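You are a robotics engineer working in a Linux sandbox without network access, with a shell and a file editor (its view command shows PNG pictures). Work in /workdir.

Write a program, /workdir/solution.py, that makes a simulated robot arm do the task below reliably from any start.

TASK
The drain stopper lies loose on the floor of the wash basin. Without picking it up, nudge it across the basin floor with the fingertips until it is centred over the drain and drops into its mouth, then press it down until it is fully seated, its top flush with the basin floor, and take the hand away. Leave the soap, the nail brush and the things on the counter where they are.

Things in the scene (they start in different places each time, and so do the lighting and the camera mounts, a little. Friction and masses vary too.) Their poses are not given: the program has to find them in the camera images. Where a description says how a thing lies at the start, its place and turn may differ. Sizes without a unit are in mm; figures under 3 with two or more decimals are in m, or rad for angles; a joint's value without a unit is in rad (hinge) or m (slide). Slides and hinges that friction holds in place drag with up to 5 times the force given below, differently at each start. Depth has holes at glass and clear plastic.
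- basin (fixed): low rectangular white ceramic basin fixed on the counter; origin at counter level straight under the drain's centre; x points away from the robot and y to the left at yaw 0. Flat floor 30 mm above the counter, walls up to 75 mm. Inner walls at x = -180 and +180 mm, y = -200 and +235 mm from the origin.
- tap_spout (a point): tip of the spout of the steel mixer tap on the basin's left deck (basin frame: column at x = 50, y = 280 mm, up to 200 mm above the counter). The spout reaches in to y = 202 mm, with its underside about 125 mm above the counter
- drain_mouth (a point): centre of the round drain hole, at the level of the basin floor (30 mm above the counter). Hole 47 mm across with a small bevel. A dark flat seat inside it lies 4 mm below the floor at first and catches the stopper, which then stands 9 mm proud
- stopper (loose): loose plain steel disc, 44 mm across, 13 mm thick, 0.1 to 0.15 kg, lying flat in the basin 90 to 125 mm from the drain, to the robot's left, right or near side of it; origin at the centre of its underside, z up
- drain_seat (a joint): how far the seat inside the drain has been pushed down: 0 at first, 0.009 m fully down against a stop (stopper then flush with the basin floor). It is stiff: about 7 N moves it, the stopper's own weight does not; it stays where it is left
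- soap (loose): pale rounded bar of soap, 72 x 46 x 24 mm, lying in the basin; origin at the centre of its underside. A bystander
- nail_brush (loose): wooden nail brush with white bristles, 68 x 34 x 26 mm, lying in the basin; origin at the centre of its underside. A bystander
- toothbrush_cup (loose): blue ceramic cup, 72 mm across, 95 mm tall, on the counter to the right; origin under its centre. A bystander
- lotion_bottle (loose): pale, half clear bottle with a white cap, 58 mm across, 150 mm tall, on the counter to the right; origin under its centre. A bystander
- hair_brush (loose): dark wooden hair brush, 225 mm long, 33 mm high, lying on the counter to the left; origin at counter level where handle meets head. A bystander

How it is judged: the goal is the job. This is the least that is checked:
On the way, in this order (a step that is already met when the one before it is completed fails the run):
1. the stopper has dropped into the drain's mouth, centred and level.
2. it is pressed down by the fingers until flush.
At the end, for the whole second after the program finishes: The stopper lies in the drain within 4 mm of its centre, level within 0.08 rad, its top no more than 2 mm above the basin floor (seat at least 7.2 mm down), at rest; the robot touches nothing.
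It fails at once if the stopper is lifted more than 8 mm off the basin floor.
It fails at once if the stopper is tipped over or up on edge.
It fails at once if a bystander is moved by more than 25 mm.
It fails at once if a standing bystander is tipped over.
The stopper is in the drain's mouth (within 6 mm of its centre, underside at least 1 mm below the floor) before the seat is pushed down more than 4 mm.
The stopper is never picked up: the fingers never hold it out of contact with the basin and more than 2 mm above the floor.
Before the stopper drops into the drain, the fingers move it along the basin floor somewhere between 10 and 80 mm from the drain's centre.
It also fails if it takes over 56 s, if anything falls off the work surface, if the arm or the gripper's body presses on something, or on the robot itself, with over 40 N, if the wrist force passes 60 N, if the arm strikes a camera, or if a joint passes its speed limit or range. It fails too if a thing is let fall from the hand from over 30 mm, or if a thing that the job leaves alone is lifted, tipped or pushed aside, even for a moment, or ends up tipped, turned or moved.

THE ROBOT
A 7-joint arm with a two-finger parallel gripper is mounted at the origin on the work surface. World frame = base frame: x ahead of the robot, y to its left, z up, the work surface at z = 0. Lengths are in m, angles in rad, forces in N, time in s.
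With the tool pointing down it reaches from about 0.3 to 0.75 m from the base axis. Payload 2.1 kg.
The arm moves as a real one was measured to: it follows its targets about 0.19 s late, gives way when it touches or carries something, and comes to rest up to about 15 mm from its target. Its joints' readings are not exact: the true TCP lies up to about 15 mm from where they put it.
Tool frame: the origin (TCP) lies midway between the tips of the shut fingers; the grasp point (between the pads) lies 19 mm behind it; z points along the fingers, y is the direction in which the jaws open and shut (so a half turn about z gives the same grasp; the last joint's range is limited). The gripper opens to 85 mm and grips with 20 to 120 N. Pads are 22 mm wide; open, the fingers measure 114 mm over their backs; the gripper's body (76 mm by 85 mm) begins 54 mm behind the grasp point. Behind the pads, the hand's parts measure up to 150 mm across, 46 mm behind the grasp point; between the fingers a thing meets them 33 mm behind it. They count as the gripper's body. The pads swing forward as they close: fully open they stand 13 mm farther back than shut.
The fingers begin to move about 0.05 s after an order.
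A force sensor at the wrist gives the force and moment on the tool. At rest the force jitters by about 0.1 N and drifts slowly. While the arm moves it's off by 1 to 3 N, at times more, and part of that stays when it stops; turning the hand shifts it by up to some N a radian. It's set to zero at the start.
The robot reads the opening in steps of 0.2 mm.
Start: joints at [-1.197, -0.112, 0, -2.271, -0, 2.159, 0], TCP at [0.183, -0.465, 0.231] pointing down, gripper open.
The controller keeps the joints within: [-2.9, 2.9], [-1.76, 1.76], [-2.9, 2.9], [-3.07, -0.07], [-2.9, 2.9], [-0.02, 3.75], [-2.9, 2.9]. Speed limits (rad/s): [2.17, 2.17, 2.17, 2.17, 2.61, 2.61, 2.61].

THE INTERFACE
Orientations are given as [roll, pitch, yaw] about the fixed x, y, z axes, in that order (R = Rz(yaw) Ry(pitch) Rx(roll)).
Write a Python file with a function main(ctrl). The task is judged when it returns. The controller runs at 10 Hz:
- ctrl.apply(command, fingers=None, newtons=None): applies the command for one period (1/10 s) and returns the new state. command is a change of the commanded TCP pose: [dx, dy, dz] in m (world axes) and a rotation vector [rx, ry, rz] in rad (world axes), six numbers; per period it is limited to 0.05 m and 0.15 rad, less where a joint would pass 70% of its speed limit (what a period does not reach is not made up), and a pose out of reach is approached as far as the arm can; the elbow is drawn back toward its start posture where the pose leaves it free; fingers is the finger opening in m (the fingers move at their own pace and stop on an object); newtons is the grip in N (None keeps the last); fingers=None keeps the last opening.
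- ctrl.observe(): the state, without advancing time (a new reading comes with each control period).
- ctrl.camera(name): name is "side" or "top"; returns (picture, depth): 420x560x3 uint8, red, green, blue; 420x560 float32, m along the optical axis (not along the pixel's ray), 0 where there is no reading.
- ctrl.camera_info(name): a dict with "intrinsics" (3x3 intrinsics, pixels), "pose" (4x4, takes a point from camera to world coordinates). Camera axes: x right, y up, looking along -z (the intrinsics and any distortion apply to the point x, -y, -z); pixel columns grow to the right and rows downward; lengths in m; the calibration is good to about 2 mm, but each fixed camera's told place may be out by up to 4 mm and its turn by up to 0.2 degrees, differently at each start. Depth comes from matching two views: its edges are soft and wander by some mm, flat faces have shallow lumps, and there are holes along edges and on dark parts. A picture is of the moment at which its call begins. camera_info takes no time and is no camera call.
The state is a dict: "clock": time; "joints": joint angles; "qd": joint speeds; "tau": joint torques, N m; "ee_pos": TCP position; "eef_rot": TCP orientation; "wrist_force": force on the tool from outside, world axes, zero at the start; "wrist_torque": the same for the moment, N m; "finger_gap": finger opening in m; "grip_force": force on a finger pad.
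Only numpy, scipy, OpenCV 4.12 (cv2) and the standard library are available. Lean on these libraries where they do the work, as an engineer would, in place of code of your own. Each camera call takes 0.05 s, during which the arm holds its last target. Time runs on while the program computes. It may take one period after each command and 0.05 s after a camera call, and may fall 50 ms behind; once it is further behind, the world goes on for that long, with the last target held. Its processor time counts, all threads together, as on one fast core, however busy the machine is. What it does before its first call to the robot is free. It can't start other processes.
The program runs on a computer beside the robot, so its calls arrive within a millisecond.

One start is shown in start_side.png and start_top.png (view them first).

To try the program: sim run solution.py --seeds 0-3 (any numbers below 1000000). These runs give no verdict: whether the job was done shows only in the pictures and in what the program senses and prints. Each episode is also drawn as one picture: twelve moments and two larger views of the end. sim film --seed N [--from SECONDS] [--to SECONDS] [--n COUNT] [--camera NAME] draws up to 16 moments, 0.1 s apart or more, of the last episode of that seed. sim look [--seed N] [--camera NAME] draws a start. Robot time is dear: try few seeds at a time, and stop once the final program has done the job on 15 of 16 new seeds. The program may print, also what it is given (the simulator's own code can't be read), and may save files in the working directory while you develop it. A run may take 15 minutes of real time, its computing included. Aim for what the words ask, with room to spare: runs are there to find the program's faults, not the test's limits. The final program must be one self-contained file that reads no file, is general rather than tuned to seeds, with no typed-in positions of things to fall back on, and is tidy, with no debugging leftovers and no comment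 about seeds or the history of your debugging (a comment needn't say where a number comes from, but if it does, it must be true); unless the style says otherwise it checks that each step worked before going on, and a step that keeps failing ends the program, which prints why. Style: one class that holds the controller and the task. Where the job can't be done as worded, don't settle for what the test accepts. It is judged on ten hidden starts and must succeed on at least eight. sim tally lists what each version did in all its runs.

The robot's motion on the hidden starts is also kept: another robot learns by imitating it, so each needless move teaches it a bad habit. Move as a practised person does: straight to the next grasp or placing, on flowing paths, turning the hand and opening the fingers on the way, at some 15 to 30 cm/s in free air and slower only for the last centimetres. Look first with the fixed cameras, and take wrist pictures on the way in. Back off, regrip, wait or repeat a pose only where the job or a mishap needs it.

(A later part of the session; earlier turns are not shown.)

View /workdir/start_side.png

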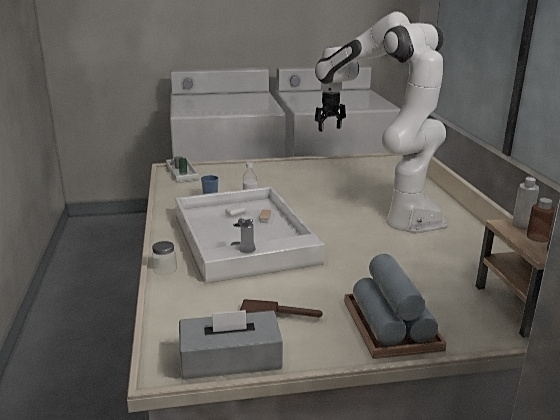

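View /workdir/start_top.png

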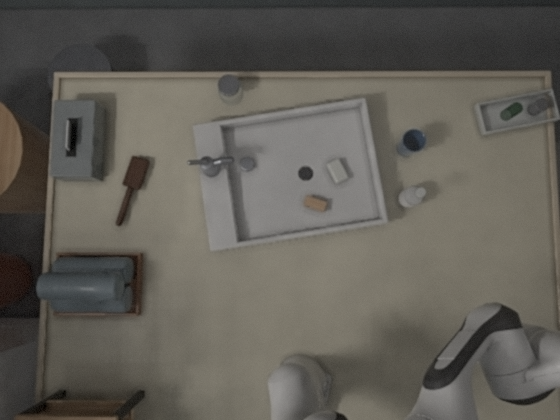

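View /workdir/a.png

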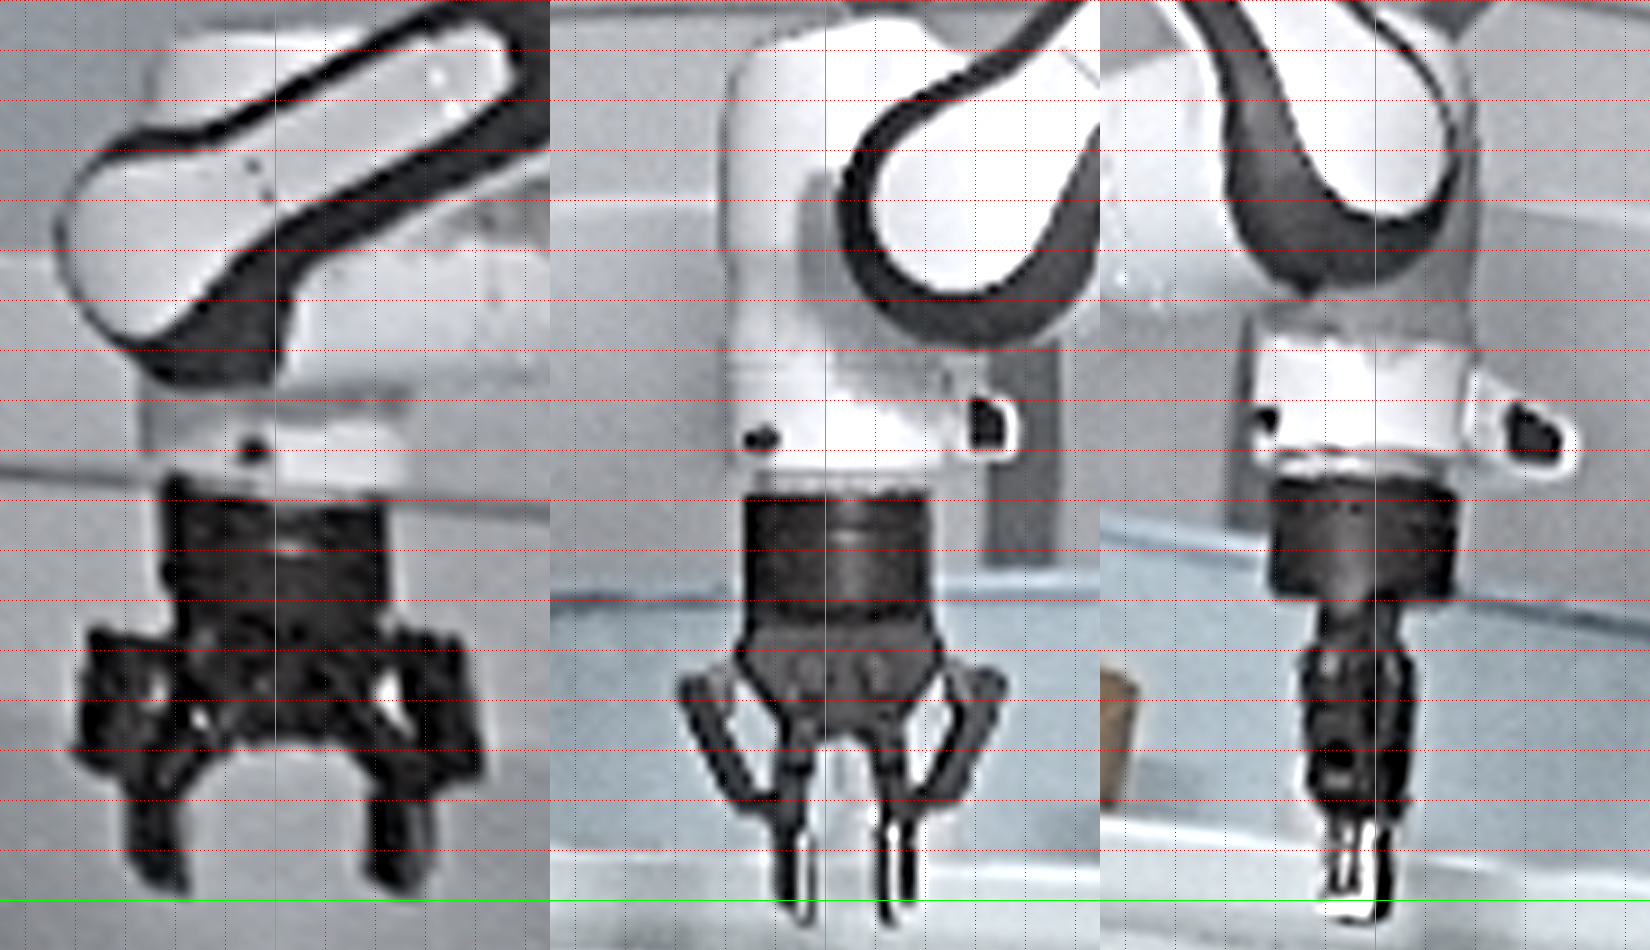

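```bash
cd /workdir; cat > solution.py <<'E'
"""Nudge the stopper into the basin's drain with two fingertips and press it flush.

The fingers are held a little apart, so that the disc rides centred against both
tips without being gripped. The error of the joint readings is estimated from
pictures of the hand on its way in and from one touch on the basin floor.
"""
import cv2
import numpy as np
from scipy import ndimage
from scipy.interpolate import BPoly, interp1d
from scipy.optimize import least_squares
from scipy.spatial.transform import Rotation, Slerp

# Scene (m); positions are in the basin's frame.
FLOOR, RIM = 0.030, 0.075
WALLS = np.array([[-0.180, -0.200], [0.180, 0.235]])
TAP, TAP_RADIUS = np.array([0.050, 0.280]), 0.021
DRAIN_RADIUS = 0.0235
DISC_RADIUS, DISC_HEIGHT, DISC_PROUD = 0.022, 0.013, 0.009

# Arm: modified Denavit-Hartenberg rows (a, d, twist in quarter turns).
LINKS = [(0, 0.333, 0), (0, 0, -1), (0, 0.316, 1), (0.0825, 0, 1),
         (-0.0825, 0.384, -1), (0, 0, 1), (0.088, 0, 1)]
PERIOD, LAG, REACH = 0.1, 0.19, 0.765
CAP_BACK, CAP_RADIUS = 0.357, 0.036  # dark cap on the last joint's axis
# Boxes around the hand: from and to (behind the TCP), half sizes along tool x and y.
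HAND = np.array([[0.000, 0.044, 0.011, 0.028], [0.044, 0.070, 0.019, 0.056],
                 [0.070, 0.100, 0.019, 0.067], [0.073, 0.170, 0.038, 0.043],
                 [0.170, 0.360, 0.060, 0.060]])
# The arm as a spring with dry friction in its joints.
TOOL_SPRING = np.diag([400., 400, 400, 15, 15, 15])
JOINT_SPRING = np.diag([40., 30, 50, 25, 35, 25, 10])
JOINT_FRICTION = np.zeros(7)

# Unknown errors: 7 joint readings, then shift and turn of each camera.
ERROR_SPREAD = np.r_[[0.006] * 7, ([0.0023] * 3 + [0.002] * 3) * 2]
CAMERA_ERRORS = {"top": slice(7, 13), "side": slice(13, 19)}

PUSH_GAP = 0.028    # finger opening while pushing
SKIM = 0.003        # height of the fingertips over the floor while pushing
RUN_UP = 0.010      # the fingers come down this far short of the stopper
CLEARANCE = 0.010   # wanted between the hand and everything else
ATTEMPTS = 3
UP = np.array([0., 0., 1.])


class TaskError(Exception):
    """A step cannot be completed."""


def unit(v):
    return v / np.linalg.norm(v, axis=-1, keepdims=True)


def bezier(points, count):
    """Points and unit tangents along a Bezier curve."""
    curve = BPoly(np.array(points)[:, None], [0, 1])
    t = np.linspace(0, 1, count)
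    return curve(t), unit(curve(t, 1))


def peaks(rows, positions):
    """Interpolated position and height of the maximum of each row."""
    i = np.argmax(rows[:, 1:-1], axis=1) + 1
    a, b, c = (rows[np.arange(len(rows)), i + k] for k in (-1, 0, 1))
    shift = np.clip(0.5 * (c - a) / np.maximum(2 * b - a - c, 1e-9), -1, 1)
    return positions[i] + shift * (positions[1] - positions[0]), b


def jacobian(joints, point):
    """Motion (3 shifts, 3 turns) of a point of the hand per radian of each joint."""
    origin, frame, columns = np.zeros(3), np.eye(3), []
    for (a, d, twist), angle in zip(LINKS, joints):
        origin = origin + a * frame[:, 0]
        frame = frame @ Rotation.from_euler("XZ", [twist * np.pi / 2, angle]).as_matrix()
        origin = origin + d * frame[:, 2]
        columns.append(np.r_[np.cross(frame[:, 2], point - origin), frame[:, 2]])
    return np.array(columns).T


class StopperTask:
    def __init__(self, ctrl):
        self.ctrl = ctrl
        self.state = ctrl.observe()
        self.cameras = {name: ctrl.camera_info(name) for name in CAMERA_ERRORS}
        self.errors = np.zeros(len(ERROR_SPREAD))
        self.covariance = np.diag(ERROR_SPREAD ** 2)
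        self.offset = np.zeros(3)  # TCP in the top camera's map minus TCP as read
        self.target = self.commanded = (self.tcp(), self.attitude())
        self.history = [(self.state["clock"] - 1, *self.target)]
        self.trim = np.zeros(6)
        self.sliding = np.zeros(7)
        self.gap = PUSH_GAP

    # ------------------------------------------------------------ pictures

    def eye(self, name):
        return self.cameras[name]["pose"][:3, 3]

    def shoot(self, name, count=1):
        """Grey picture and depth (0 where unknown), averaged over some frames."""
        pictures, depths = map(np.array, zip(*(self.ctrl.camera(name) for _ in range(count))))
        grey = np.mean([cv2.cvtColor(p, cv2.COLOR_RGB2GRAY) for p in pictures], axis=0)
        return grey, depths.sum(0) / np.maximum((depths > 0).sum(0), 1)

    def sample(self, name, grey, points):
        """Brightness of a picture where it shows the given world points."""
        k, pose = self.cameras[name]["intrinsics"], self.cameras[name]["pose"]
        pixels = (((points - pose[:3, 3]) @ pose[:3, :3]) * [1, -1, -1]) @ k.T
        u, v, w = np.moveaxis(pixels, -1, 0)
        return ndimage.map_coordinates(grey, [v / w, u / w], order=1, mode="nearest")

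    def cloud(self, depth):
        """World point of each pixel of the top camera."""
        k, pose = self.cameras["top"]["intrinsics"], self.cameras["top"]["pose"]
        v, u = np.indices(depth.shape)
        rays = np.dstack([(u - k[0, 2]) / k[0, 0], (k[1, 2] - v) / k[1, 1], -np.ones(depth.shape)])
        return (rays * depth[..., None]) @ pose[:3, :3].T + pose[:3, 3]

    def fit_disc(self, grey, centre, radius, search, axes=np.eye(3)[:2]):
        """Centre of a dark disc near a guess in the top picture, or None."""
        angles = np.linspace(0, 2 * np.pi, 48, endpoint=False)
        spokes = np.c_[np.cos(angles), np.sin(angles)]
        for span in (search, 0.005):
            radii = radius + np.arange(-span, span, 0.0005)
            rows = self.sample("top", grey, centre + (spokes @ axes)[:, None] * radii[:, None])
            found, slope = peaks(ndimage.gaussian_filter1d(rows, 3, order=1, mode="nearest"), radii)
            edge = spokes * found[:, None]
            fit = least_squares(lambda c: np.linalg.norm(edge - c[:2], axis=1) - c[2],
                                [0, 0, radius], loss="cauchy", f_scale=span / 6)
            centre = centre + fit.x[:2] @ axes
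        on_circle = (np.abs(fit.fun) < 0.0015) & (slope > 0.4)
        return centre if on_circle.mean() > 0.6 and abs(fit.x[2] - radius) < 0.003 else None

    def fit_column(self, grey, centre, axis, half_width, half_length):
        """Sideways shift of a dark column in the side picture from where it is expected."""
        across = unit(np.cross(axis, centre - self.eye("side")))
        shifts = np.arange(-0.028, 0.028, 0.0005)
        line = centre + np.linspace(-half_length, half_length, 9)[:, None, None] * axis
        slopes = []
        for side in (-1, 1):
            rows = self.sample("side", grey, line + (shifts + side * half_width)[:, None] * across)
            slopes.append(side * ndimage.gaussian_filter1d(rows, 4, order=1, mode="nearest"))
        both = np.minimum(*np.median(slopes, axis=1))
        near = np.abs(shifts - shifts[np.argmax(both)]) < 0.006
        left, right = (peaks(s[:, near], shifts[near])[0] for s in slopes)
        low, middle, high = np.percentile((left + right) / 2, [25, 50, 75])
        if both.max() < 1 or high - low > 0.0015 or abs(np.median(right - left)) > 0.007:
            return None
        return middle * across

    # --------------------------------------------------------------- scene

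    def find_basin(self, grey, depth):
        """Locate the drain and the basin's axes, and scale the depth to the known floor."""
        points = self.cloud(depth)
        x, y, z = np.moveaxis(points, -1, 0)
        near = (x > 0.1) & (np.hypot(x, y) < 1.0) & (depth > 0)
        counter = np.median(z[near & (np.abs(z) < 0.02)])
        level = np.abs(cv2.medianBlur(z.astype(np.float32), 5) - counter - FLOOR) < 0.009
        labels, count = ndimage.label(ndimage.binary_opening(level & (x > 0.1), iterations=2))
        if not count:
            raise TaskError("the basin is not in view")
        floor = (labels == np.argmax(np.bincount(labels.ravel())[1:]) + 1) & (depth > 0)
        height = self.eye("top")[2]
        self.depth_scale = (height - FLOOR) / (height - np.median(z[floor]))
        outline = self.eye("top") + (points[floor] - self.eye("top")) * self.depth_scale
        middle, size, degrees = cv2.minAreaRect(outline[:, :2].astype(np.float32))
        if np.abs(np.sort(size) - (WALLS[1] - WALLS[0])).max() > 0.04:
            raise TaskError("the basin's floor was not recognised")
        yaw = np.radians((degrees + 45) % 90 - 45)
        guess = np.r_[middle, FLOOR] - Rotation.from_euler("z", yaw).apply([*WALLS.mean(0), 0])
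        self.drain = self.fit_disc(grey, guess, DRAIN_RADIUS, 0.018)
        if self.drain is None:
            raise TaskError("the drain was not found")
        yaws = yaw + np.linspace(-0.04, 0.04, 21)
        sharpness = np.array([[self.rim_sharpness(grey, a) for a in yaws]])
        self.basin_axes = Rotation.from_euler("z", peaks(sharpness, yaws)[0][0]).as_matrix().T[:2]

    def rim_sharpness(self, grey, yaw):
        """How well the edges of the four walls line up with a given yaw."""
        axes = Rotation.from_euler("z", yaw).as_matrix().T
        along = np.linspace(-0.16, 0.16, 80)[:, None, None]
        across = np.arange(-0.025, 0.025, 0.0015)[:, None]
        total = 0
        for (_, i), wall in np.ndenumerate(WALLS):
            strip = self.drain + (RIM - FLOOR) * UP + (wall + across) * axes[i] + along * axes[1 - i]
            total += np.sum(np.diff(self.sample("top", grey, strip).mean(0)) ** 2)
        return total

    def find_stopper(self, grey, depth):
        """Locate the stopper, and keep all else that stands up as obstacles."""
        points = self.cloud(depth * self.depth_scale)
        local = (points - self.drain) @ self.basin_axes.T
        inset = np.minimum(local - WALLS[0], WALLS[1] - local).min(-1)
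        seen = depth > 0
        height = cv2.medianBlur(np.where(seen, points[..., 2] - FLOOR, 0).astype(np.float32), 3)
        inside = seen & (inset > 0.012)
        bystanders = ndimage.binary_opening(height > 0.018, iterations=2)
        bystanders = ndimage.binary_dilation(bystanders, iterations=3)
        low = np.where(inside & ~bystanders, np.clip(height, 0, DISC_HEIGHT), 0)
        kernel = cv2.getStructuringElement(cv2.MORPH_ELLIPSE, (13, 13)).astype(float)
        score = cv2.filter2D(low, -1, kernel / kernel.sum()) * inside
        if score.max() < 0.005:
            return None
        guess = points.reshape(-1, 3)[np.argmax(score)]
        disc = (np.linalg.norm(points[..., :2] - guess[:2], axis=-1) < 0.028) & (low > 0.005)
        top = np.r_[points[disc][:, :2].mean(0), FLOOR + DISC_HEIGHT]
        fitted = self.fit_disc(grey, top, DISC_RADIUS, 0.007)
        if fitted is not None:
            top = fitted

        things = points[(inside & bystanders & (height > 0.011))
                        | (seen & (inset > -0.15) & (height > 0.06) & (height < 0.19))]
        things[:, 2] = np.maximum(things[:, 2], FLOOR + 0.026)
        self.obstacles = things[np.unique(np.round(things / 0.005), axis=0, return_index=True)[1]]
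        return top - DISC_HEIGHT * UP

    # --------------------------------------------------------- calibration

    def joint_effect(self, joints, point):
        """Shift of a point of the hand per unit of each unknown error."""
        effect = np.zeros((3, len(self.errors)))
        effect[:, :7] = jacobian(joints, point)[:3]
        return effect

    def camera_effect(self, name, point):
        """Apparent shift of a point in a camera per unit of each unknown error."""
        effect = np.zeros((3, len(self.errors)))
        effect[:, CAMERA_ERRORS[name]] = np.c_[np.eye(3), np.cross(np.eye(3), point - self.eye(name)).T]
        return effect

    def map_effect(self, point):
        """The same for the place at which the top camera maps a point of known height."""
        ray = point - self.eye("top")
        return (np.eye(3) - np.outer(ray, UP) / ray[2]) @ self.camera_effect("top", point)

    def learn(self, effect, direction, shift, noise):
        """Kalman update of the errors from a shift measured along one direction."""
        row = direction @ effect
        surprise = direction @ shift - row @ self.errors
        variance = row @ self.covariance @ row + noise ** 2
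        if surprise ** 2 > 16 * variance:
            return False
        gain = self.covariance @ row / variance
        self.errors += gain * surprise
        self.covariance -= np.outer(gain, gain) * variance
        return True

    def sight_tap(self, grey):
        """Tie the side camera to the top camera's map by the tap's column."""
        foot = self.drain + TAP @ self.basin_axes
        centre = foot + 0.095 * UP
        shift = self.fit_column(grey, centre, UP, TAP_RADIUS, 0.02)
        if shift is not None:
            self.learn(self.camera_effect("side", centre) - self.map_effect(foot), unit(shift), shift, 0.0007)

    def sight_hand(self):
        """Compare the gripper's round base and its fingers in the side picture with the joints."""
        state, frame = self.state, self.attitude().as_matrix()
        grey, _ = self.shoot("side")
        across = unit(np.cross(frame[:, 2], state["ee_pos"] - self.eye("side")))
        fingers = np.abs(across @ frame[:, :2]) @ [0.011, state["finger_gap"] / 2 + 0.013]
        for back, half_width in ((0.145, 0.0375), (0.022, fingers)):
            centre = state["ee_pos"] - back * frame[:, 2]
            shift = self.fit_column(grey, centre, frame[:, 2], half_width, 0.009)
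            if shift is not None:
                effect = self.joint_effect(state["joints"], centre) + self.camera_effect("side", centre)
                self.learn(effect, unit(shift), shift, 0.001)
        return grey

    def sight_wrist(self):
        """Compare the wrist's cap in the top picture with the joints."""
        state, frame = self.state, self.attitude().as_matrix()
        grey, _ = self.shoot("top")
        centre = state["ee_pos"] - CAP_BACK * frame[:, 2]
        effect = self.joint_effect(state["joints"], centre) + self.camera_effect("top", centre)
        seen = self.fit_disc(grey, centre + effect @ self.errors, CAP_RADIUS, 0.016, frame.T[:2])
        if seen is not None:
            ray = unit(seen - self.eye("top"))
            across = unit(np.cross(ray, [1, 0, 0]))
            for direction in (across, np.cross(ray, across)):
                self.learn(effect, direction, seen - centre, 0.0007)

    # -------------------------------------------------------------- motion

    def tcp(self):
        return self.state["ee_pos"] + self.offset

    def attitude(self):
        return Rotation.from_euler("xyz", self.state["eef_rot"])

    def force(self):
        return np.array(self.state["wrist_force"])

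    def step(self, position, attitude, gain=0.25):
        """Steer toward a pose for one period, making up for reading errors and friction."""
        joints, read = self.state["joints"], self.state["ee_pos"]
        below = np.r_[read[:2], FLOOR]
        offset = (self.joint_effect(joints, read) + self.map_effect(below)) @ self.errors
        self.offset = offset

        jac = jacobian(joints, read)
        twist = np.r_[position - self.target[0], (attitude * self.target[1].inv()).as_rotvec()]
        self.sliding = np.clip(self.sliding + np.linalg.pinv(jac) @ twist / 0.001, -1, 1)
        stiffness = jac.T @ TOOL_SPRING @ jac + JOINT_SPRING
        extra = self.trim + jac @ np.linalg.solve(stiffness, JOINT_FRICTION * self.sliding)

        self.target = (position, attitude)
        self.history = self.history[-5:] + [(self.ctrl.observe()["clock"], position - self.offset, attitude)]
        goal = (position - self.offset + extra[:3], Rotation.from_rotvec(extra[3:]) * attitude)
        change = np.r_[goal[0] - self.commanded[0], (goal[1] * self.commanded[1].inv()).as_rotvec()]
        self.commanded = goal
        self.state = self.ctrl.apply(change, fingers=self.gap, newtons=20)

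        times, positions, attitudes = zip(*self.history)
        then = np.clip(self.state["clock"] - LAG - PERIOD / 2, times[0], times[-1])
        due = Slerp(times, Rotation.concatenate(attitudes))(then)
        self.trim[:3] += gain * (interp1d(times, positions, axis=0)(then) - self.state["ee_pos"])
        self.trim[3:] += np.min(gain) * (due * self.attitude().inv()).as_rotvec()

    def pace(self, points, attitudes, speeds, first=0.02, last=0.02):
        """Yield one pose per period along a path, within its speed limits and ramped between them."""
        lengths = np.maximum(np.linalg.norm(np.diff(points, axis=0), axis=1), 1e-6)
        speeds = np.ones(len(points)) * speeds
        speeds[0], speeds[-1] = first, last
        along = np.r_[0, np.cumsum(lengths)]
        acceleration, turn_rate = 0.5, 1.0
        speeds = np.sqrt(np.min(speeds ** 2 + 2 * acceleration * np.abs(along - along[:, None]), axis=1))
        turns = (attitudes[1:] * attitudes[:-1].inv()).magnitude()
        times = np.r_[0, np.cumsum(np.maximum(2 * lengths / (speeds[1:] + speeds[:-1]), turns / turn_rate))]
        place, turn = interp1d(times, points, axis=0), Slerp(times, attitudes)
        t, clock = 0, self.ctrl.observe()["clock"] - PERIOD
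        while t < times[-1]:
            now = self.ctrl.observe()["clock"]
            t, clock = min(t + min(now - clock, 1.6 * PERIOD), times[-1]), now
            yield place(t), turn(t)

    def turning(self, attitude, shares):
        """Attitudes easing from the present target to a new one."""
        shares = np.clip(shares, 0, 1)
        return Slerp([0, 1], Rotation.concatenate([self.target[1], attitude]))(np.sin(shares * np.pi / 2) ** 2)

    def sweep(self, via, speed, attitude=None):
        """Move along one curve drawn toward the given points, ending at the last."""
        points, _ = bezier([self.target[0], *via], 40)
        attitudes = self.turning(self.target[1] if attitude is None else attitude, np.linspace(0, 1, 40))
        for pose in self.pace(points, attitudes, speed):
            self.step(*pose)

    # ------------------------------------------------------------ planning

    def stroke(self, stopper, bend, lean):
        """Stopper track, TCP path and hand attitudes of one push.

        The push sets off `bend` rad from the straight line, with the hand leaning
        over the stopper by `lean` rad, and ends with the hand upright.
        """
        half = Rotation.from_euler("z", bend).apply(self.drain - stopper) / (2 * np.cos(bend))
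        track, heading = bezier([stopper, stopper + half, self.drain], 16)
        track, heading = np.r_[track[:1], track], np.r_[heading[:1], heading]
        yaws = np.unwrap(np.arctan2(heading[:, 1], heading[:, 0]))
        yaws -= np.pi * np.round((yaws.mean() + 0.3) / np.pi)
        leans = lean * np.clip(np.linspace(1.3, -0.2, len(track)), 0, 1)[:, None]
        attitudes = (Rotation.from_rotvec(np.cross(UP, heading) * leans)
                     * Rotation.from_rotvec(np.outer(yaws, UP)) * Rotation.from_euler("x", np.pi))
        pad = HAND[0, 2]
        behind = (np.sqrt(DISC_RADIUS ** 2 - PUSH_GAP ** 2 / 4) + pad * np.cos(leans)
                  + (DISC_HEIGHT - SKIM) * np.tan(leans))
        behind[0] += RUN_UP
        return track, track - behind * heading + (SKIM + pad * np.sin(leans)) * UP, attitudes

    def clearance(self, track, points, attitudes):
        """Least room left during a push to the obstacles, the walls and the arm's reach."""
        frames = attitudes.as_matrix()
        local = np.abs((self.obstacles - points[:, None]) @ frames)
        room = []
        for front, back, half_x, half_y in HAND:
            beyond = np.abs(local - [0, 0, (front + back) / 2]) - [half_x, half_y, (back - front) / 2]
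            room.append(np.min(np.linalg.norm(np.maximum(beyond, 0), axis=-1) + np.minimum(beyond.max(-1), 0)))
        low = self.obstacles[self.obstacles[:, 2] < RIM, :2]
        room.append(np.linalg.norm(low - track[3:, None, :2], axis=-1).min(initial=1) - DISC_RADIUS)
        corners = np.array([[1, 1, 0], [1, -1, 0], [-1, 1, 0], [-1, -1, 0]]) * [*HAND[0, 2:], 0]
        tips = (points[:, None] + corners @ frames.transpose(0, 2, 1) - self.drain) @ self.basin_axes.T
        room.append(np.minimum(tips - WALLS[0], WALLS[1] - tips).min())
        wrist = points - 0.28 * frames[:, :, 2]
        room.append(REACH + CLEARANCE - np.linalg.norm(wrist[:, :2], axis=1).max())
        return min(room)

    def plan(self, stopper):
        """The plainest push that leaves enough room, or else the roomiest."""
        options = [(bend, lean) for bend in np.linspace(-0.75, 0.75, 11) for lean in np.linspace(0, 0.6, 5)]
        best_room, best = 0.002, None
        for bend, lean in sorted(options, key=lambda o: np.hypot(*o)):
            stroke = self.stroke(stopper, bend, lean)
            room = self.clearance(*stroke)
            if room > best_room + 0.001:
                best_room, best = room, stroke
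            if best_room >= CLEARANCE:
                break
        if best is None:
            raise TaskError("there is no room to push the stopper without touching something else")
        return best

    # --------------------------------------------------------------- steps

    def reach_behind(self, spot, attitude):
        """Swing in behind the stopper, sighting the hand on the way, and feel for the floor."""
        start, back = self.target[0], -attitude.apply(UP)
        gate = spot + 0.05 * back
        over = spot + 0.21 * back
        curve, _ = bezier([start, np.r_[(start + over)[:2] / 2, over[2]], over, gate], 60)
        points = np.r_[curve, np.linspace(gate, spot - 0.025 * back, 26)[1:]]
        attitudes = self.turning(attitude, np.arange(len(points)) / 52)
        speeds = np.interp(points[:, 2] - spot[2], [0.012, 0.04, 0.10], [0.025, 0.11, 0.28])
        sightings = [self.sight_wrist, self.sight_hand] * 3
        forces = []
        for position, turn in self.pace(points, attitudes, speeds):
            self.step(position, turn, gain=0.25 if position[2] < gate[2] else 0.05)
            forces.append(self.force())
            push = self.force() - np.median(forces[-6:], axis=0)
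            if self.tcp()[2] < spot[2] + 0.02 and push[2] > 2:
                break
            if np.linalg.norm(self.force()) > 15:
                raise TaskError("the hand met something on its way in")
            if sightings and np.linalg.norm(position - spot) < 0.13:
                sightings.pop(0)()
        else:
            raise TaskError("the fingertips did not find the basin floor")
        read = self.state["ee_pos"]
        return self.learn(self.joint_effect(self.state["joints"], read), UP, spot - SKIM * UP - read, 0.0003)

    def push(self, track, points, attitudes):
        """Slide the stopper until the far side of the drain's mouth stops it."""
        heading = unit((track[-1] - points[-1]) * [1, 1, 0])
        end = points[-1]
        points = np.r_[points, [end + 0.025 * heading]]
        attitudes = Rotation.concatenate([attitudes, attitudes[-1:]])
        speeds = np.interp(np.linalg.norm(points - end, axis=1), [0.012, 0.04], [0.02, 0.07])
        speeds[1] = 0.03
        forces = []
        for pose in self.pace(points, attitudes, speeds):
            left = (end - self.tcp()) @ heading
            self.step(*pose, gain=0.25 if left > 0.003 else 0)
            if left > 0.008:
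                forces.append(self.force())
            elif (np.median(forces[-6:], axis=0) - self.force()) @ heading > 2.5:
                return True
            if left < -0.006:
                break
        return False

    def press(self, heading):
        """Hop onto the stopper with the fingers shut and press until it stops sinking."""
        here = self.tcp()
        self.target = (here, self.target[1])
        top = self.drain + DISC_PROUD * UP
        points, _ = bezier([here, here - 0.008 * heading + 0.022 * UP, top + 0.028 * UP, top + 0.005 * UP], 30)
        attitudes = Rotation.concatenate([self.target[1]] * len(points))
        for pose in self.pace(points, attitudes, 0.08, last=0.03):
            self.step(*pose)
            if self.tcp()[2] > top[2]:
                self.gap = 0
        rest = self.force()
        for _ in range(40):
            load = (self.force() - rest)[2]
            if load > 20:
                break
            self.step(self.target[0] - (0.006 if load > 2 else 0.003) * UP, self.target[1], gain=0)
        return self.tcp()[2] < FLOOR + 0.0015

    def withdraw(self):
        here = self.tcp()
        self.target = (here, self.target[1])
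        self.sweep([here + 0.15 * UP, here + [-0.1, -0.14, 0.2]], 0.28)

    def run(self):
        grey, depth = self.shoot("top", 3)
        self.find_basin(grey, depth)
        stopper = self.find_stopper(grey, depth)
        self.sight_tap(self.sight_hand())
        track, points, attitudes = self.plan(stopper)
        print(self.reach_behind(points[0], attitudes[0]))
        ok = self.push(track, points, attitudes)
        print(ok)
        if ok:
            print(self.press(unit((track[-1] - points[-1]) * [1, 1, 0])))
        self.withdraw()


def main(ctrl):
    try:
        StopperTask(ctrl).run()
    except TaskError as error:
        print(f"Stopped: {error}.")
E
cat > off.py <<'E'
import pickle,time,numpy as np,solution as S
np.set_printoptions(precision=2,suppress=True,linewidth=200)
class C:
    def __init__(s,d): s.d=d;s.i=0
    def observe(s): return s.d['state']
    def camera_info(s,n): return s.d[n+'_info']
    def camera(s,n): s.i+=1;return s.d[n][s.i%len(s.d[n])]
class T(S.StopperTask):
    def learn(s,e,d,sh,n):
        r=d@e;print('   ',d,'meas %.1f innov %.1f sd %.1f'%(d@sh*1e3,(d@sh-r@s.errors)*1e3,1e3*np.sqrt(r@s.covariance@r)));return super().learn(e,d,sh,n)
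if __name__=='__main__':
  for k in list(range(1,8))+[0]:
    c=C(pickle.load(open(f'data/s{k}.pkl','rb')));t=T(c);t0=time.process_time()
    g,d=t.shoot('top',3);t.find_basin(g,d);st=t.find_stopper(g,d);p=t.plan(st)
    print(k,t.drain*1e3,(st-t.drain)@t.basin_axes.T*1e3,len(t.obstacles),t.clearance(*p),time.process_time()-t0)
    gs=t.sight_hand();t.sight_tap(gs)
    print('   drain side',t.fit_column(gs,t.drain,S.UP,.0235,.002))
  e=pickle.load(open('data/e1.pkl','rb'))
  for i,(s,a,b) in enumerate(e['shots']):
    print(i);t.state=s;c.d['top']=[a];c.d['side']=[b];t.sight_wrist();print('  side');t.sight_hand()
  print(t.errors*1e3, t.joint_effect(s['joints'],s['ee_pos'])@t.errors*1e3)
E
OMP_NUM_THREADS=1 python off.py
```

```text
1 [460.9   83.58  30.  ] [   1.56 -105.47] 632 0.03391461504580951 0.10559849900000001
    [ 0.97 -0.25 -0.  ] meas 0.5 innov 0.5 sd 6.5
   drain side [ 0.01 -0.    0.  ]
2 [539.18 -42.06  30.  ] [47.81 74.26] 703 0.04501996139293237 0.08944493399999998
    [ 0.97 -0.25 -0.  ] meas 1.9 innov 1.9 sd 6.5
    [ 0.97 -0.25 -0.  ] meas 1.2 innov -0.6 sd 1.4
   drain side [-0.  0. -0.]
3 [585.02  44.77  30.  ] [-120.35   68.21] 660 0.012969723054390564 0.190502332
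    [-0.97  0.24  0.  ] meas 1.3 innov 1.3 sd 6.5
    [-1.    0.09 -0.  ] meas 1.7 innov 1.0 sd 4.4
   drain side [-0.  0. -0.]
4 [604.26  -4.18  30.  ] [   2.03 -109.21] 671 0.029530289176932636 0.08826933399999992
    [ 0.97 -0.26 -0.  ] meas 1.8 innov 1.8 sd 6.5
    [ 1.   -0.06  0.  ] meas 0.7 innov -0.2 sd 4.5
   drain side [ 0. -0.  0.]
5 [596.12  31.08  30.  ] [ 57.75 116.48] 610 0.013230995957208128 0.09015163400000004
    [ 0.97 -0.25 -0.  ] meas 2.5 innov 2.5 sd 6.5
    [ 0.97 -0.25 -0.  ] meas 2.3 innov -0.1 sd 1.4
   drain side [ 0. -0.  0.]
6 [555.83  54.22  30.  ] [101.75   0.47] 710 0.023224439163615575 0.08822145299999995
    [-0.97  0.26  0.  ] meas 4.2 innov 4.2 sd 6.5
    [ 0.99 -0.11  0.  ] meas 1.2 innov 3.3 sd 4.4
   drain side [ 0. -0.  0.]
7 [553.49 -57.18  30.  ] [-118.57   82.82] 725 0.013058264701059447 0.16598280500000007
    [ 0.97 -0.25 -0.  ] meas 2.4 innov 2.4 sd 6.5
    [ 1.   -0.08  0.  ] meas 1.1 innov -0.2 sd 4.4
   drain side [-0.  0. -0.]
0 [500.33   4.16  30.  ] [-44.23 122.12] 709 0.02418293581656329 0.092011375
    [ 0.97 -0.25 -0.  ] meas 0.8 innov 0.8 sd 6.5
    [-0.99  0.11 -0.  ] meas 4.7 innov 5.1 sd 4.4
   drain side None
0
  side
    [-0.97  0.22 -0.1 ] meas 2.7 innov 2.3 sd 2.3
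    [-0.97  0.22 -0.1 ] meas 4.1 innov 1.0 sd 1.5
1
  side
    [-0.98  0.2  -0.1 ] meas 4.3 innov 0.3 sd 1.0
    [-0.98  0.2  -0.1 ] meas 6.6 innov 1.2 sd 1.1
2
    [ 0.   -1.    0.09] meas -2.2 innov 0.4 sd 3.4
    [-1.    0.    0.05] meas -5.9 innov -3.9 sd 1.7
  side
    [-0.84  0.31 -0.44] meas 7.4 innov 1.3 sd 2.0
    [-0.84  0.31 -0.44] meas 9.5 innov 0.6 sd 1.1
3
    [ 0.   -1.    0.09] meas -3.1 innov 0.5 sd 1.0
    [-1.   -0.01 -0.07] meas -4.5 innov 0.8 sd 0.7
  side
    [-0.96  0.21 -0.18] meas 6.0 innov 0.7 sd 0.5
    [-0.96  0.21 -0.18] meas 9.2 innov 1.8 sd 0.7
4
    [ 0.   -1.    0.02] meas -2.4 innov 0.9 sd 0.8
    [-0.99 -0.   -0.14] meas -3.5 innov 0.4 sd 0.6
  side
    [-0.98  0.17 -0.06] meas 5.4 innov 1.0 sd 0.6
    [-0.98  0.17 -0.06] meas 8.5 innov 1.6 sd 0.7
5
  side
    [-0.99  0.14  0.01] meas 4.7 innov 0.7 sd 0.5
    [-0.99  0.14  0.01] meas 7.4 innov 0.7 sd 0.6
6
    [ 0.   -1.    0.04] meas -2.8 innov -0.3 sd 0.5
    [-1. -0. -0.] meas -5.5 innov -0.5 sd 0.5
  side
    [-0.87  0.28 -0.39] meas 6.9 innov -0.1 sd 0.7
    [-0.87  0.28 -0.39] meas 9.4 innov -0.0 sd 0.6
7
  side
    [-1.    0.07  0.06] meas 4.0 innov 0.1 sd 0.6
    [-1.    0.07  0.06] meas 6.9 innov 0.1 sd 0.6
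8
    [ 0.   -1.    0.07] meas -3.6 innov -0.7 sd 0.4
    [-0.99 -0.01 -0.11] meas -5.1 innov -1.0 sd 0.4
  side
    [-0.91  0.23 -0.34] meas 7.4 innov -0.2 sd 0.4
9
    [ 0.   -1.   -0.03] meas -2.8 innov -0.3 sd 0.5
    [-1.    0.   -0.03] meas -5.6 innov -1.2 sd 0.4
  side
    [-0.78  0.31 -0.55] meas 8.2 innov 0.2 sd 0.8
    [-0.78  0.31 -0.55] meas 11.5 innov 1.0 sd 0.7
10
  side
    [-0.81  0.29 -0.51] meas 7.6 innov 0.8 sd 0.8
    [-0.81  0.29 -0.51] meas 9.7 innov 1.1 sd 0.8
11
    [ 0.   -1.    0.06] meas -3.3 innov 0.4 sd 0.5
    [-0.98 -0.01 -0.2 ] meas -3.2 innov 0.4 sd 0.5
  side
    [-0.98  0.15 -0.11] meas 6.3 innov 0.3 sd 0.3
    [-0.98  0.15 -0.11] meas 9.7 innov 0.7 sd 0.4
12
    [ 0.   -1.    0.07] meas -3.6 innov 0.1 sd 0.4
    [-0.98 -0.01 -0.2 ] meas -3.0 innov 0.2 sd 0.4
  side
    [-0.99  0.14 -0.09] meas 6.4 innov 0.2 sd 0.3
[  0.57   8.15   6.16  -3.62   4.1  -11.39   0.     3.02  -0.07  -2.36   0.33  -1.19  -0.02  -0.25  -0.13  -0.61   0.66   0.55  -0.11] [-7.3   5.45 -7.59]
```

```bash
cd /workdir; cat > o2.py <<'E'
from off import *
import cv2
A=[]
for k in range(8):
    c=C(pickle.load(open(f'data/s{k}.pkl','rb')));t=T(c)
    g,d=t.shoot('top',3);t.find_basin(g,d);st=t.find_stopper(g,d)
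    gs,_=t.shoot('side');foot=t.drain+S.TAP@t.basin_axes
    f=lambda x:None if x is None else round(float(x[0]*1e3),1)
    print(k,'drain',f(t.fit_column(gs,t.drain,S.UP,.0215,.002)),'stopper',f(t.fit_column(gs,st+.0065*S.UP,S.UP,.022,.003)),'tap',[f(t.fit_column(gs,foot+h*S.UP,S.UP,.022,.008)) for h in np.arange(.07,.15,.015)])
    ac=S.unit(np.cross(S.UP,foot-t.eye('side')));v,u=np.mgrid[.19:.02:-.0004,-.048:.048:.0004]
    im=cv2.cvtColor(np.clip(t.sample('side',gs,foot+v[...,None]*S.UP+u[...,None]*ac)*1.4,0,255).astype('u1'),8);im[25::50,::4]=(0,0,255);im[::3,20::50]=(0,0,255);A.append(im)
cv2.imwrite('a.png',np.hstack(A))
E
python o2.py
```

View /workdir/a.png

```text
0 drain None stopper -6.0 tap [-4.8, -4.8, -4.6, -4.5, None, None]
1 drain 5.6 stopper 1.2 tap [5.3, 9.8, None, 5.5, None, 2.8]
2 drain -3.3 stopper None tap [-0.7, None, None, None, -1.0, None]
3 drain -2.7 stopper -3.6 tap [-1.5, -1.6, -1.7, -2.0, None, None]
4 drain 0.2 stopper 2.0 tap [3.0, None, 0.7, 0.3, 0.3, None]
5 drain 1.3 stopper 1.5 tap [None, 3.7, 0.4, 1.2, 0.5, None]
6 drain None stopper -0.4 tap [1.2, 1.3, 1.2, 1.1, None, None]
7 drain -0.7 stopper -0.1 tap [1.4, 1.0, 1.0, 1.1, 1.0, None]
```

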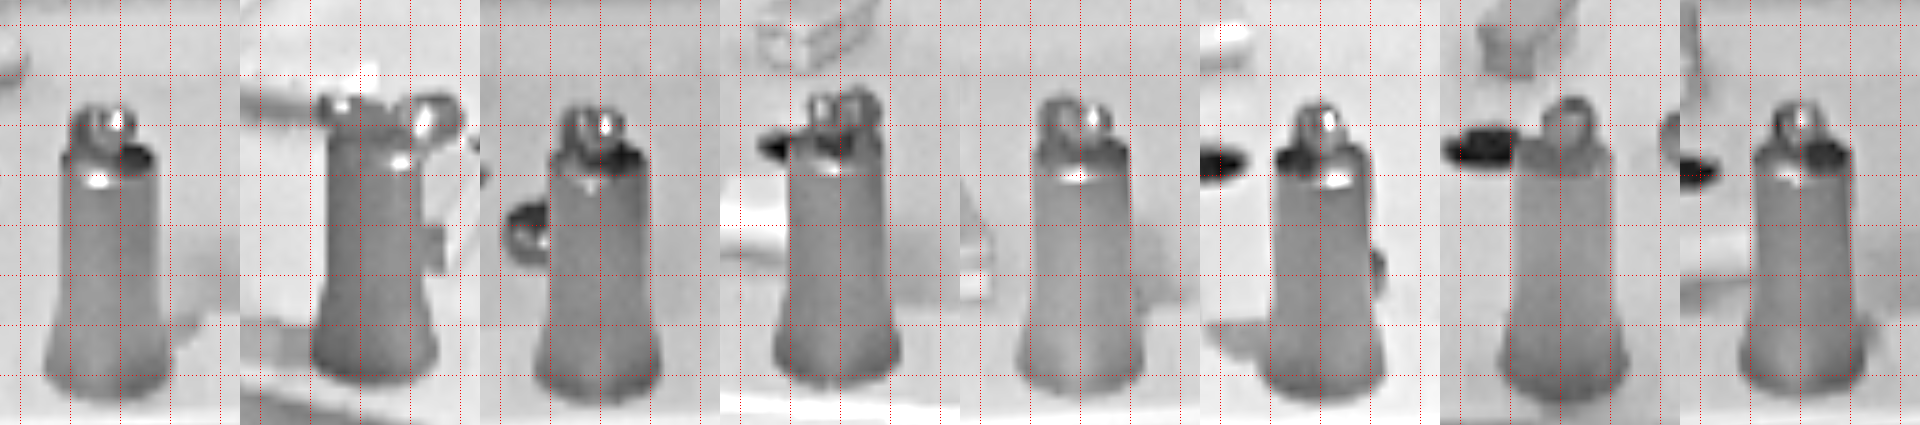

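```bash
cd /workdir; cat > o2.py <<'E'
from off import *
import cv2
from scipy import ndimage
A=[]
for k in range(8):
    c=C(pickle.load(open(f'data/s{k}.pkl','rb')));t=T(c)
    g,d=t.shoot('top',3);t.find_basin(g,d);st=t.find_stopper(g,d)
    gs,_=t.shoot('side');foot=t.drain+S.TAP@t.basin_axes
    f=lambda x:None if x is None else round(float(x[0]*1e3),1)
    ac=S.unit(np.cross(S.UP,t.drain-t.eye('side')));v,u=np.mgrid[.024:-.024:-.0004,-.048:.048:.0004]
    p=t.sample('side',gs,t.drain+v[...,None]*S.UP+u[...,None]*ac)
    l,n=ndimage.label(p<.55*np.median(p));m=l==l[60,120]
    print(k,'drain %.1f %.1f area %.0f'%(u[m].mean()*1e3,v[m].mean()*1e3,m.sum()*.16),'tap',[f(t.fit_column(gs,foot+h*S.UP,S.UP,.0195,.006)) for h in np.arange(.075,.125,.01)], 'yaw',np.arctan2(*t.basin_axes[0,1::-1]))
    v,u=np.mgrid[.048:-.048:-.0004,-.048:.048:.0004]
    q=t.sample('top',g,t.drain+v[...,None]*[1,0,0]+u[...,None]*[0,-1,0]);r=t.sample('top',g,st+.013*S.UP+v[...,None]*[1,0,0]+u[...,None]*[0,-1,0])
    im=cv2.cvtColor(np.clip(np.vstack([p,q,r])*1.4,0,255).astype('u1'),8);cv2.circle(im,(120,240),59,(0,0,255));cv2.circle(im,(120,480),55,(0,0,255));A.append(im)
cv2.imwrite('a.png',np.hstack(A))
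E
python o2.py
```

View /workdir/a.png

```text
0 drain -5.4 -5.5 area 468 tap [-4.7, -4.8, -4.7, -4.6, -4.5] yaw -0.21451923756508076
1 drain 7.9 2.0 area 527 tap [5.3, None, None, 5.5, 5.5] yaw 0.19898252827680726
2 drain -0.7 -6.6 area 506 tap [-1.0, None, 0.6, None, -1.0] yaw -0.18098433505599343
3 drain -1.4 -0.6 area 4035 tap [-1.8, -1.6, -1.6, -1.7, -2.0] yaw 0.03651932787905946
4 drain 0.7 -3.3 area 460 tap [None, 0.7, 0.7, 0.7, 0.3] yaw -0.18690033054840025
5 drain 2.9 -6.4 area 524 tap [3.7, 3.6, 0.4, 0.4, 1.2] yaw -0.09808916964091488
6 drain -3.6 -2.2 area 514 tap [1.2, 1.3, 1.3, 1.2, 1.1] yaw -0.05047160219116071
7 drain 0.0 -3.8 area 482 tap [1.3, 1.0, 0.9, 1.0, 1.2] yaw -0.11976208577032253
```

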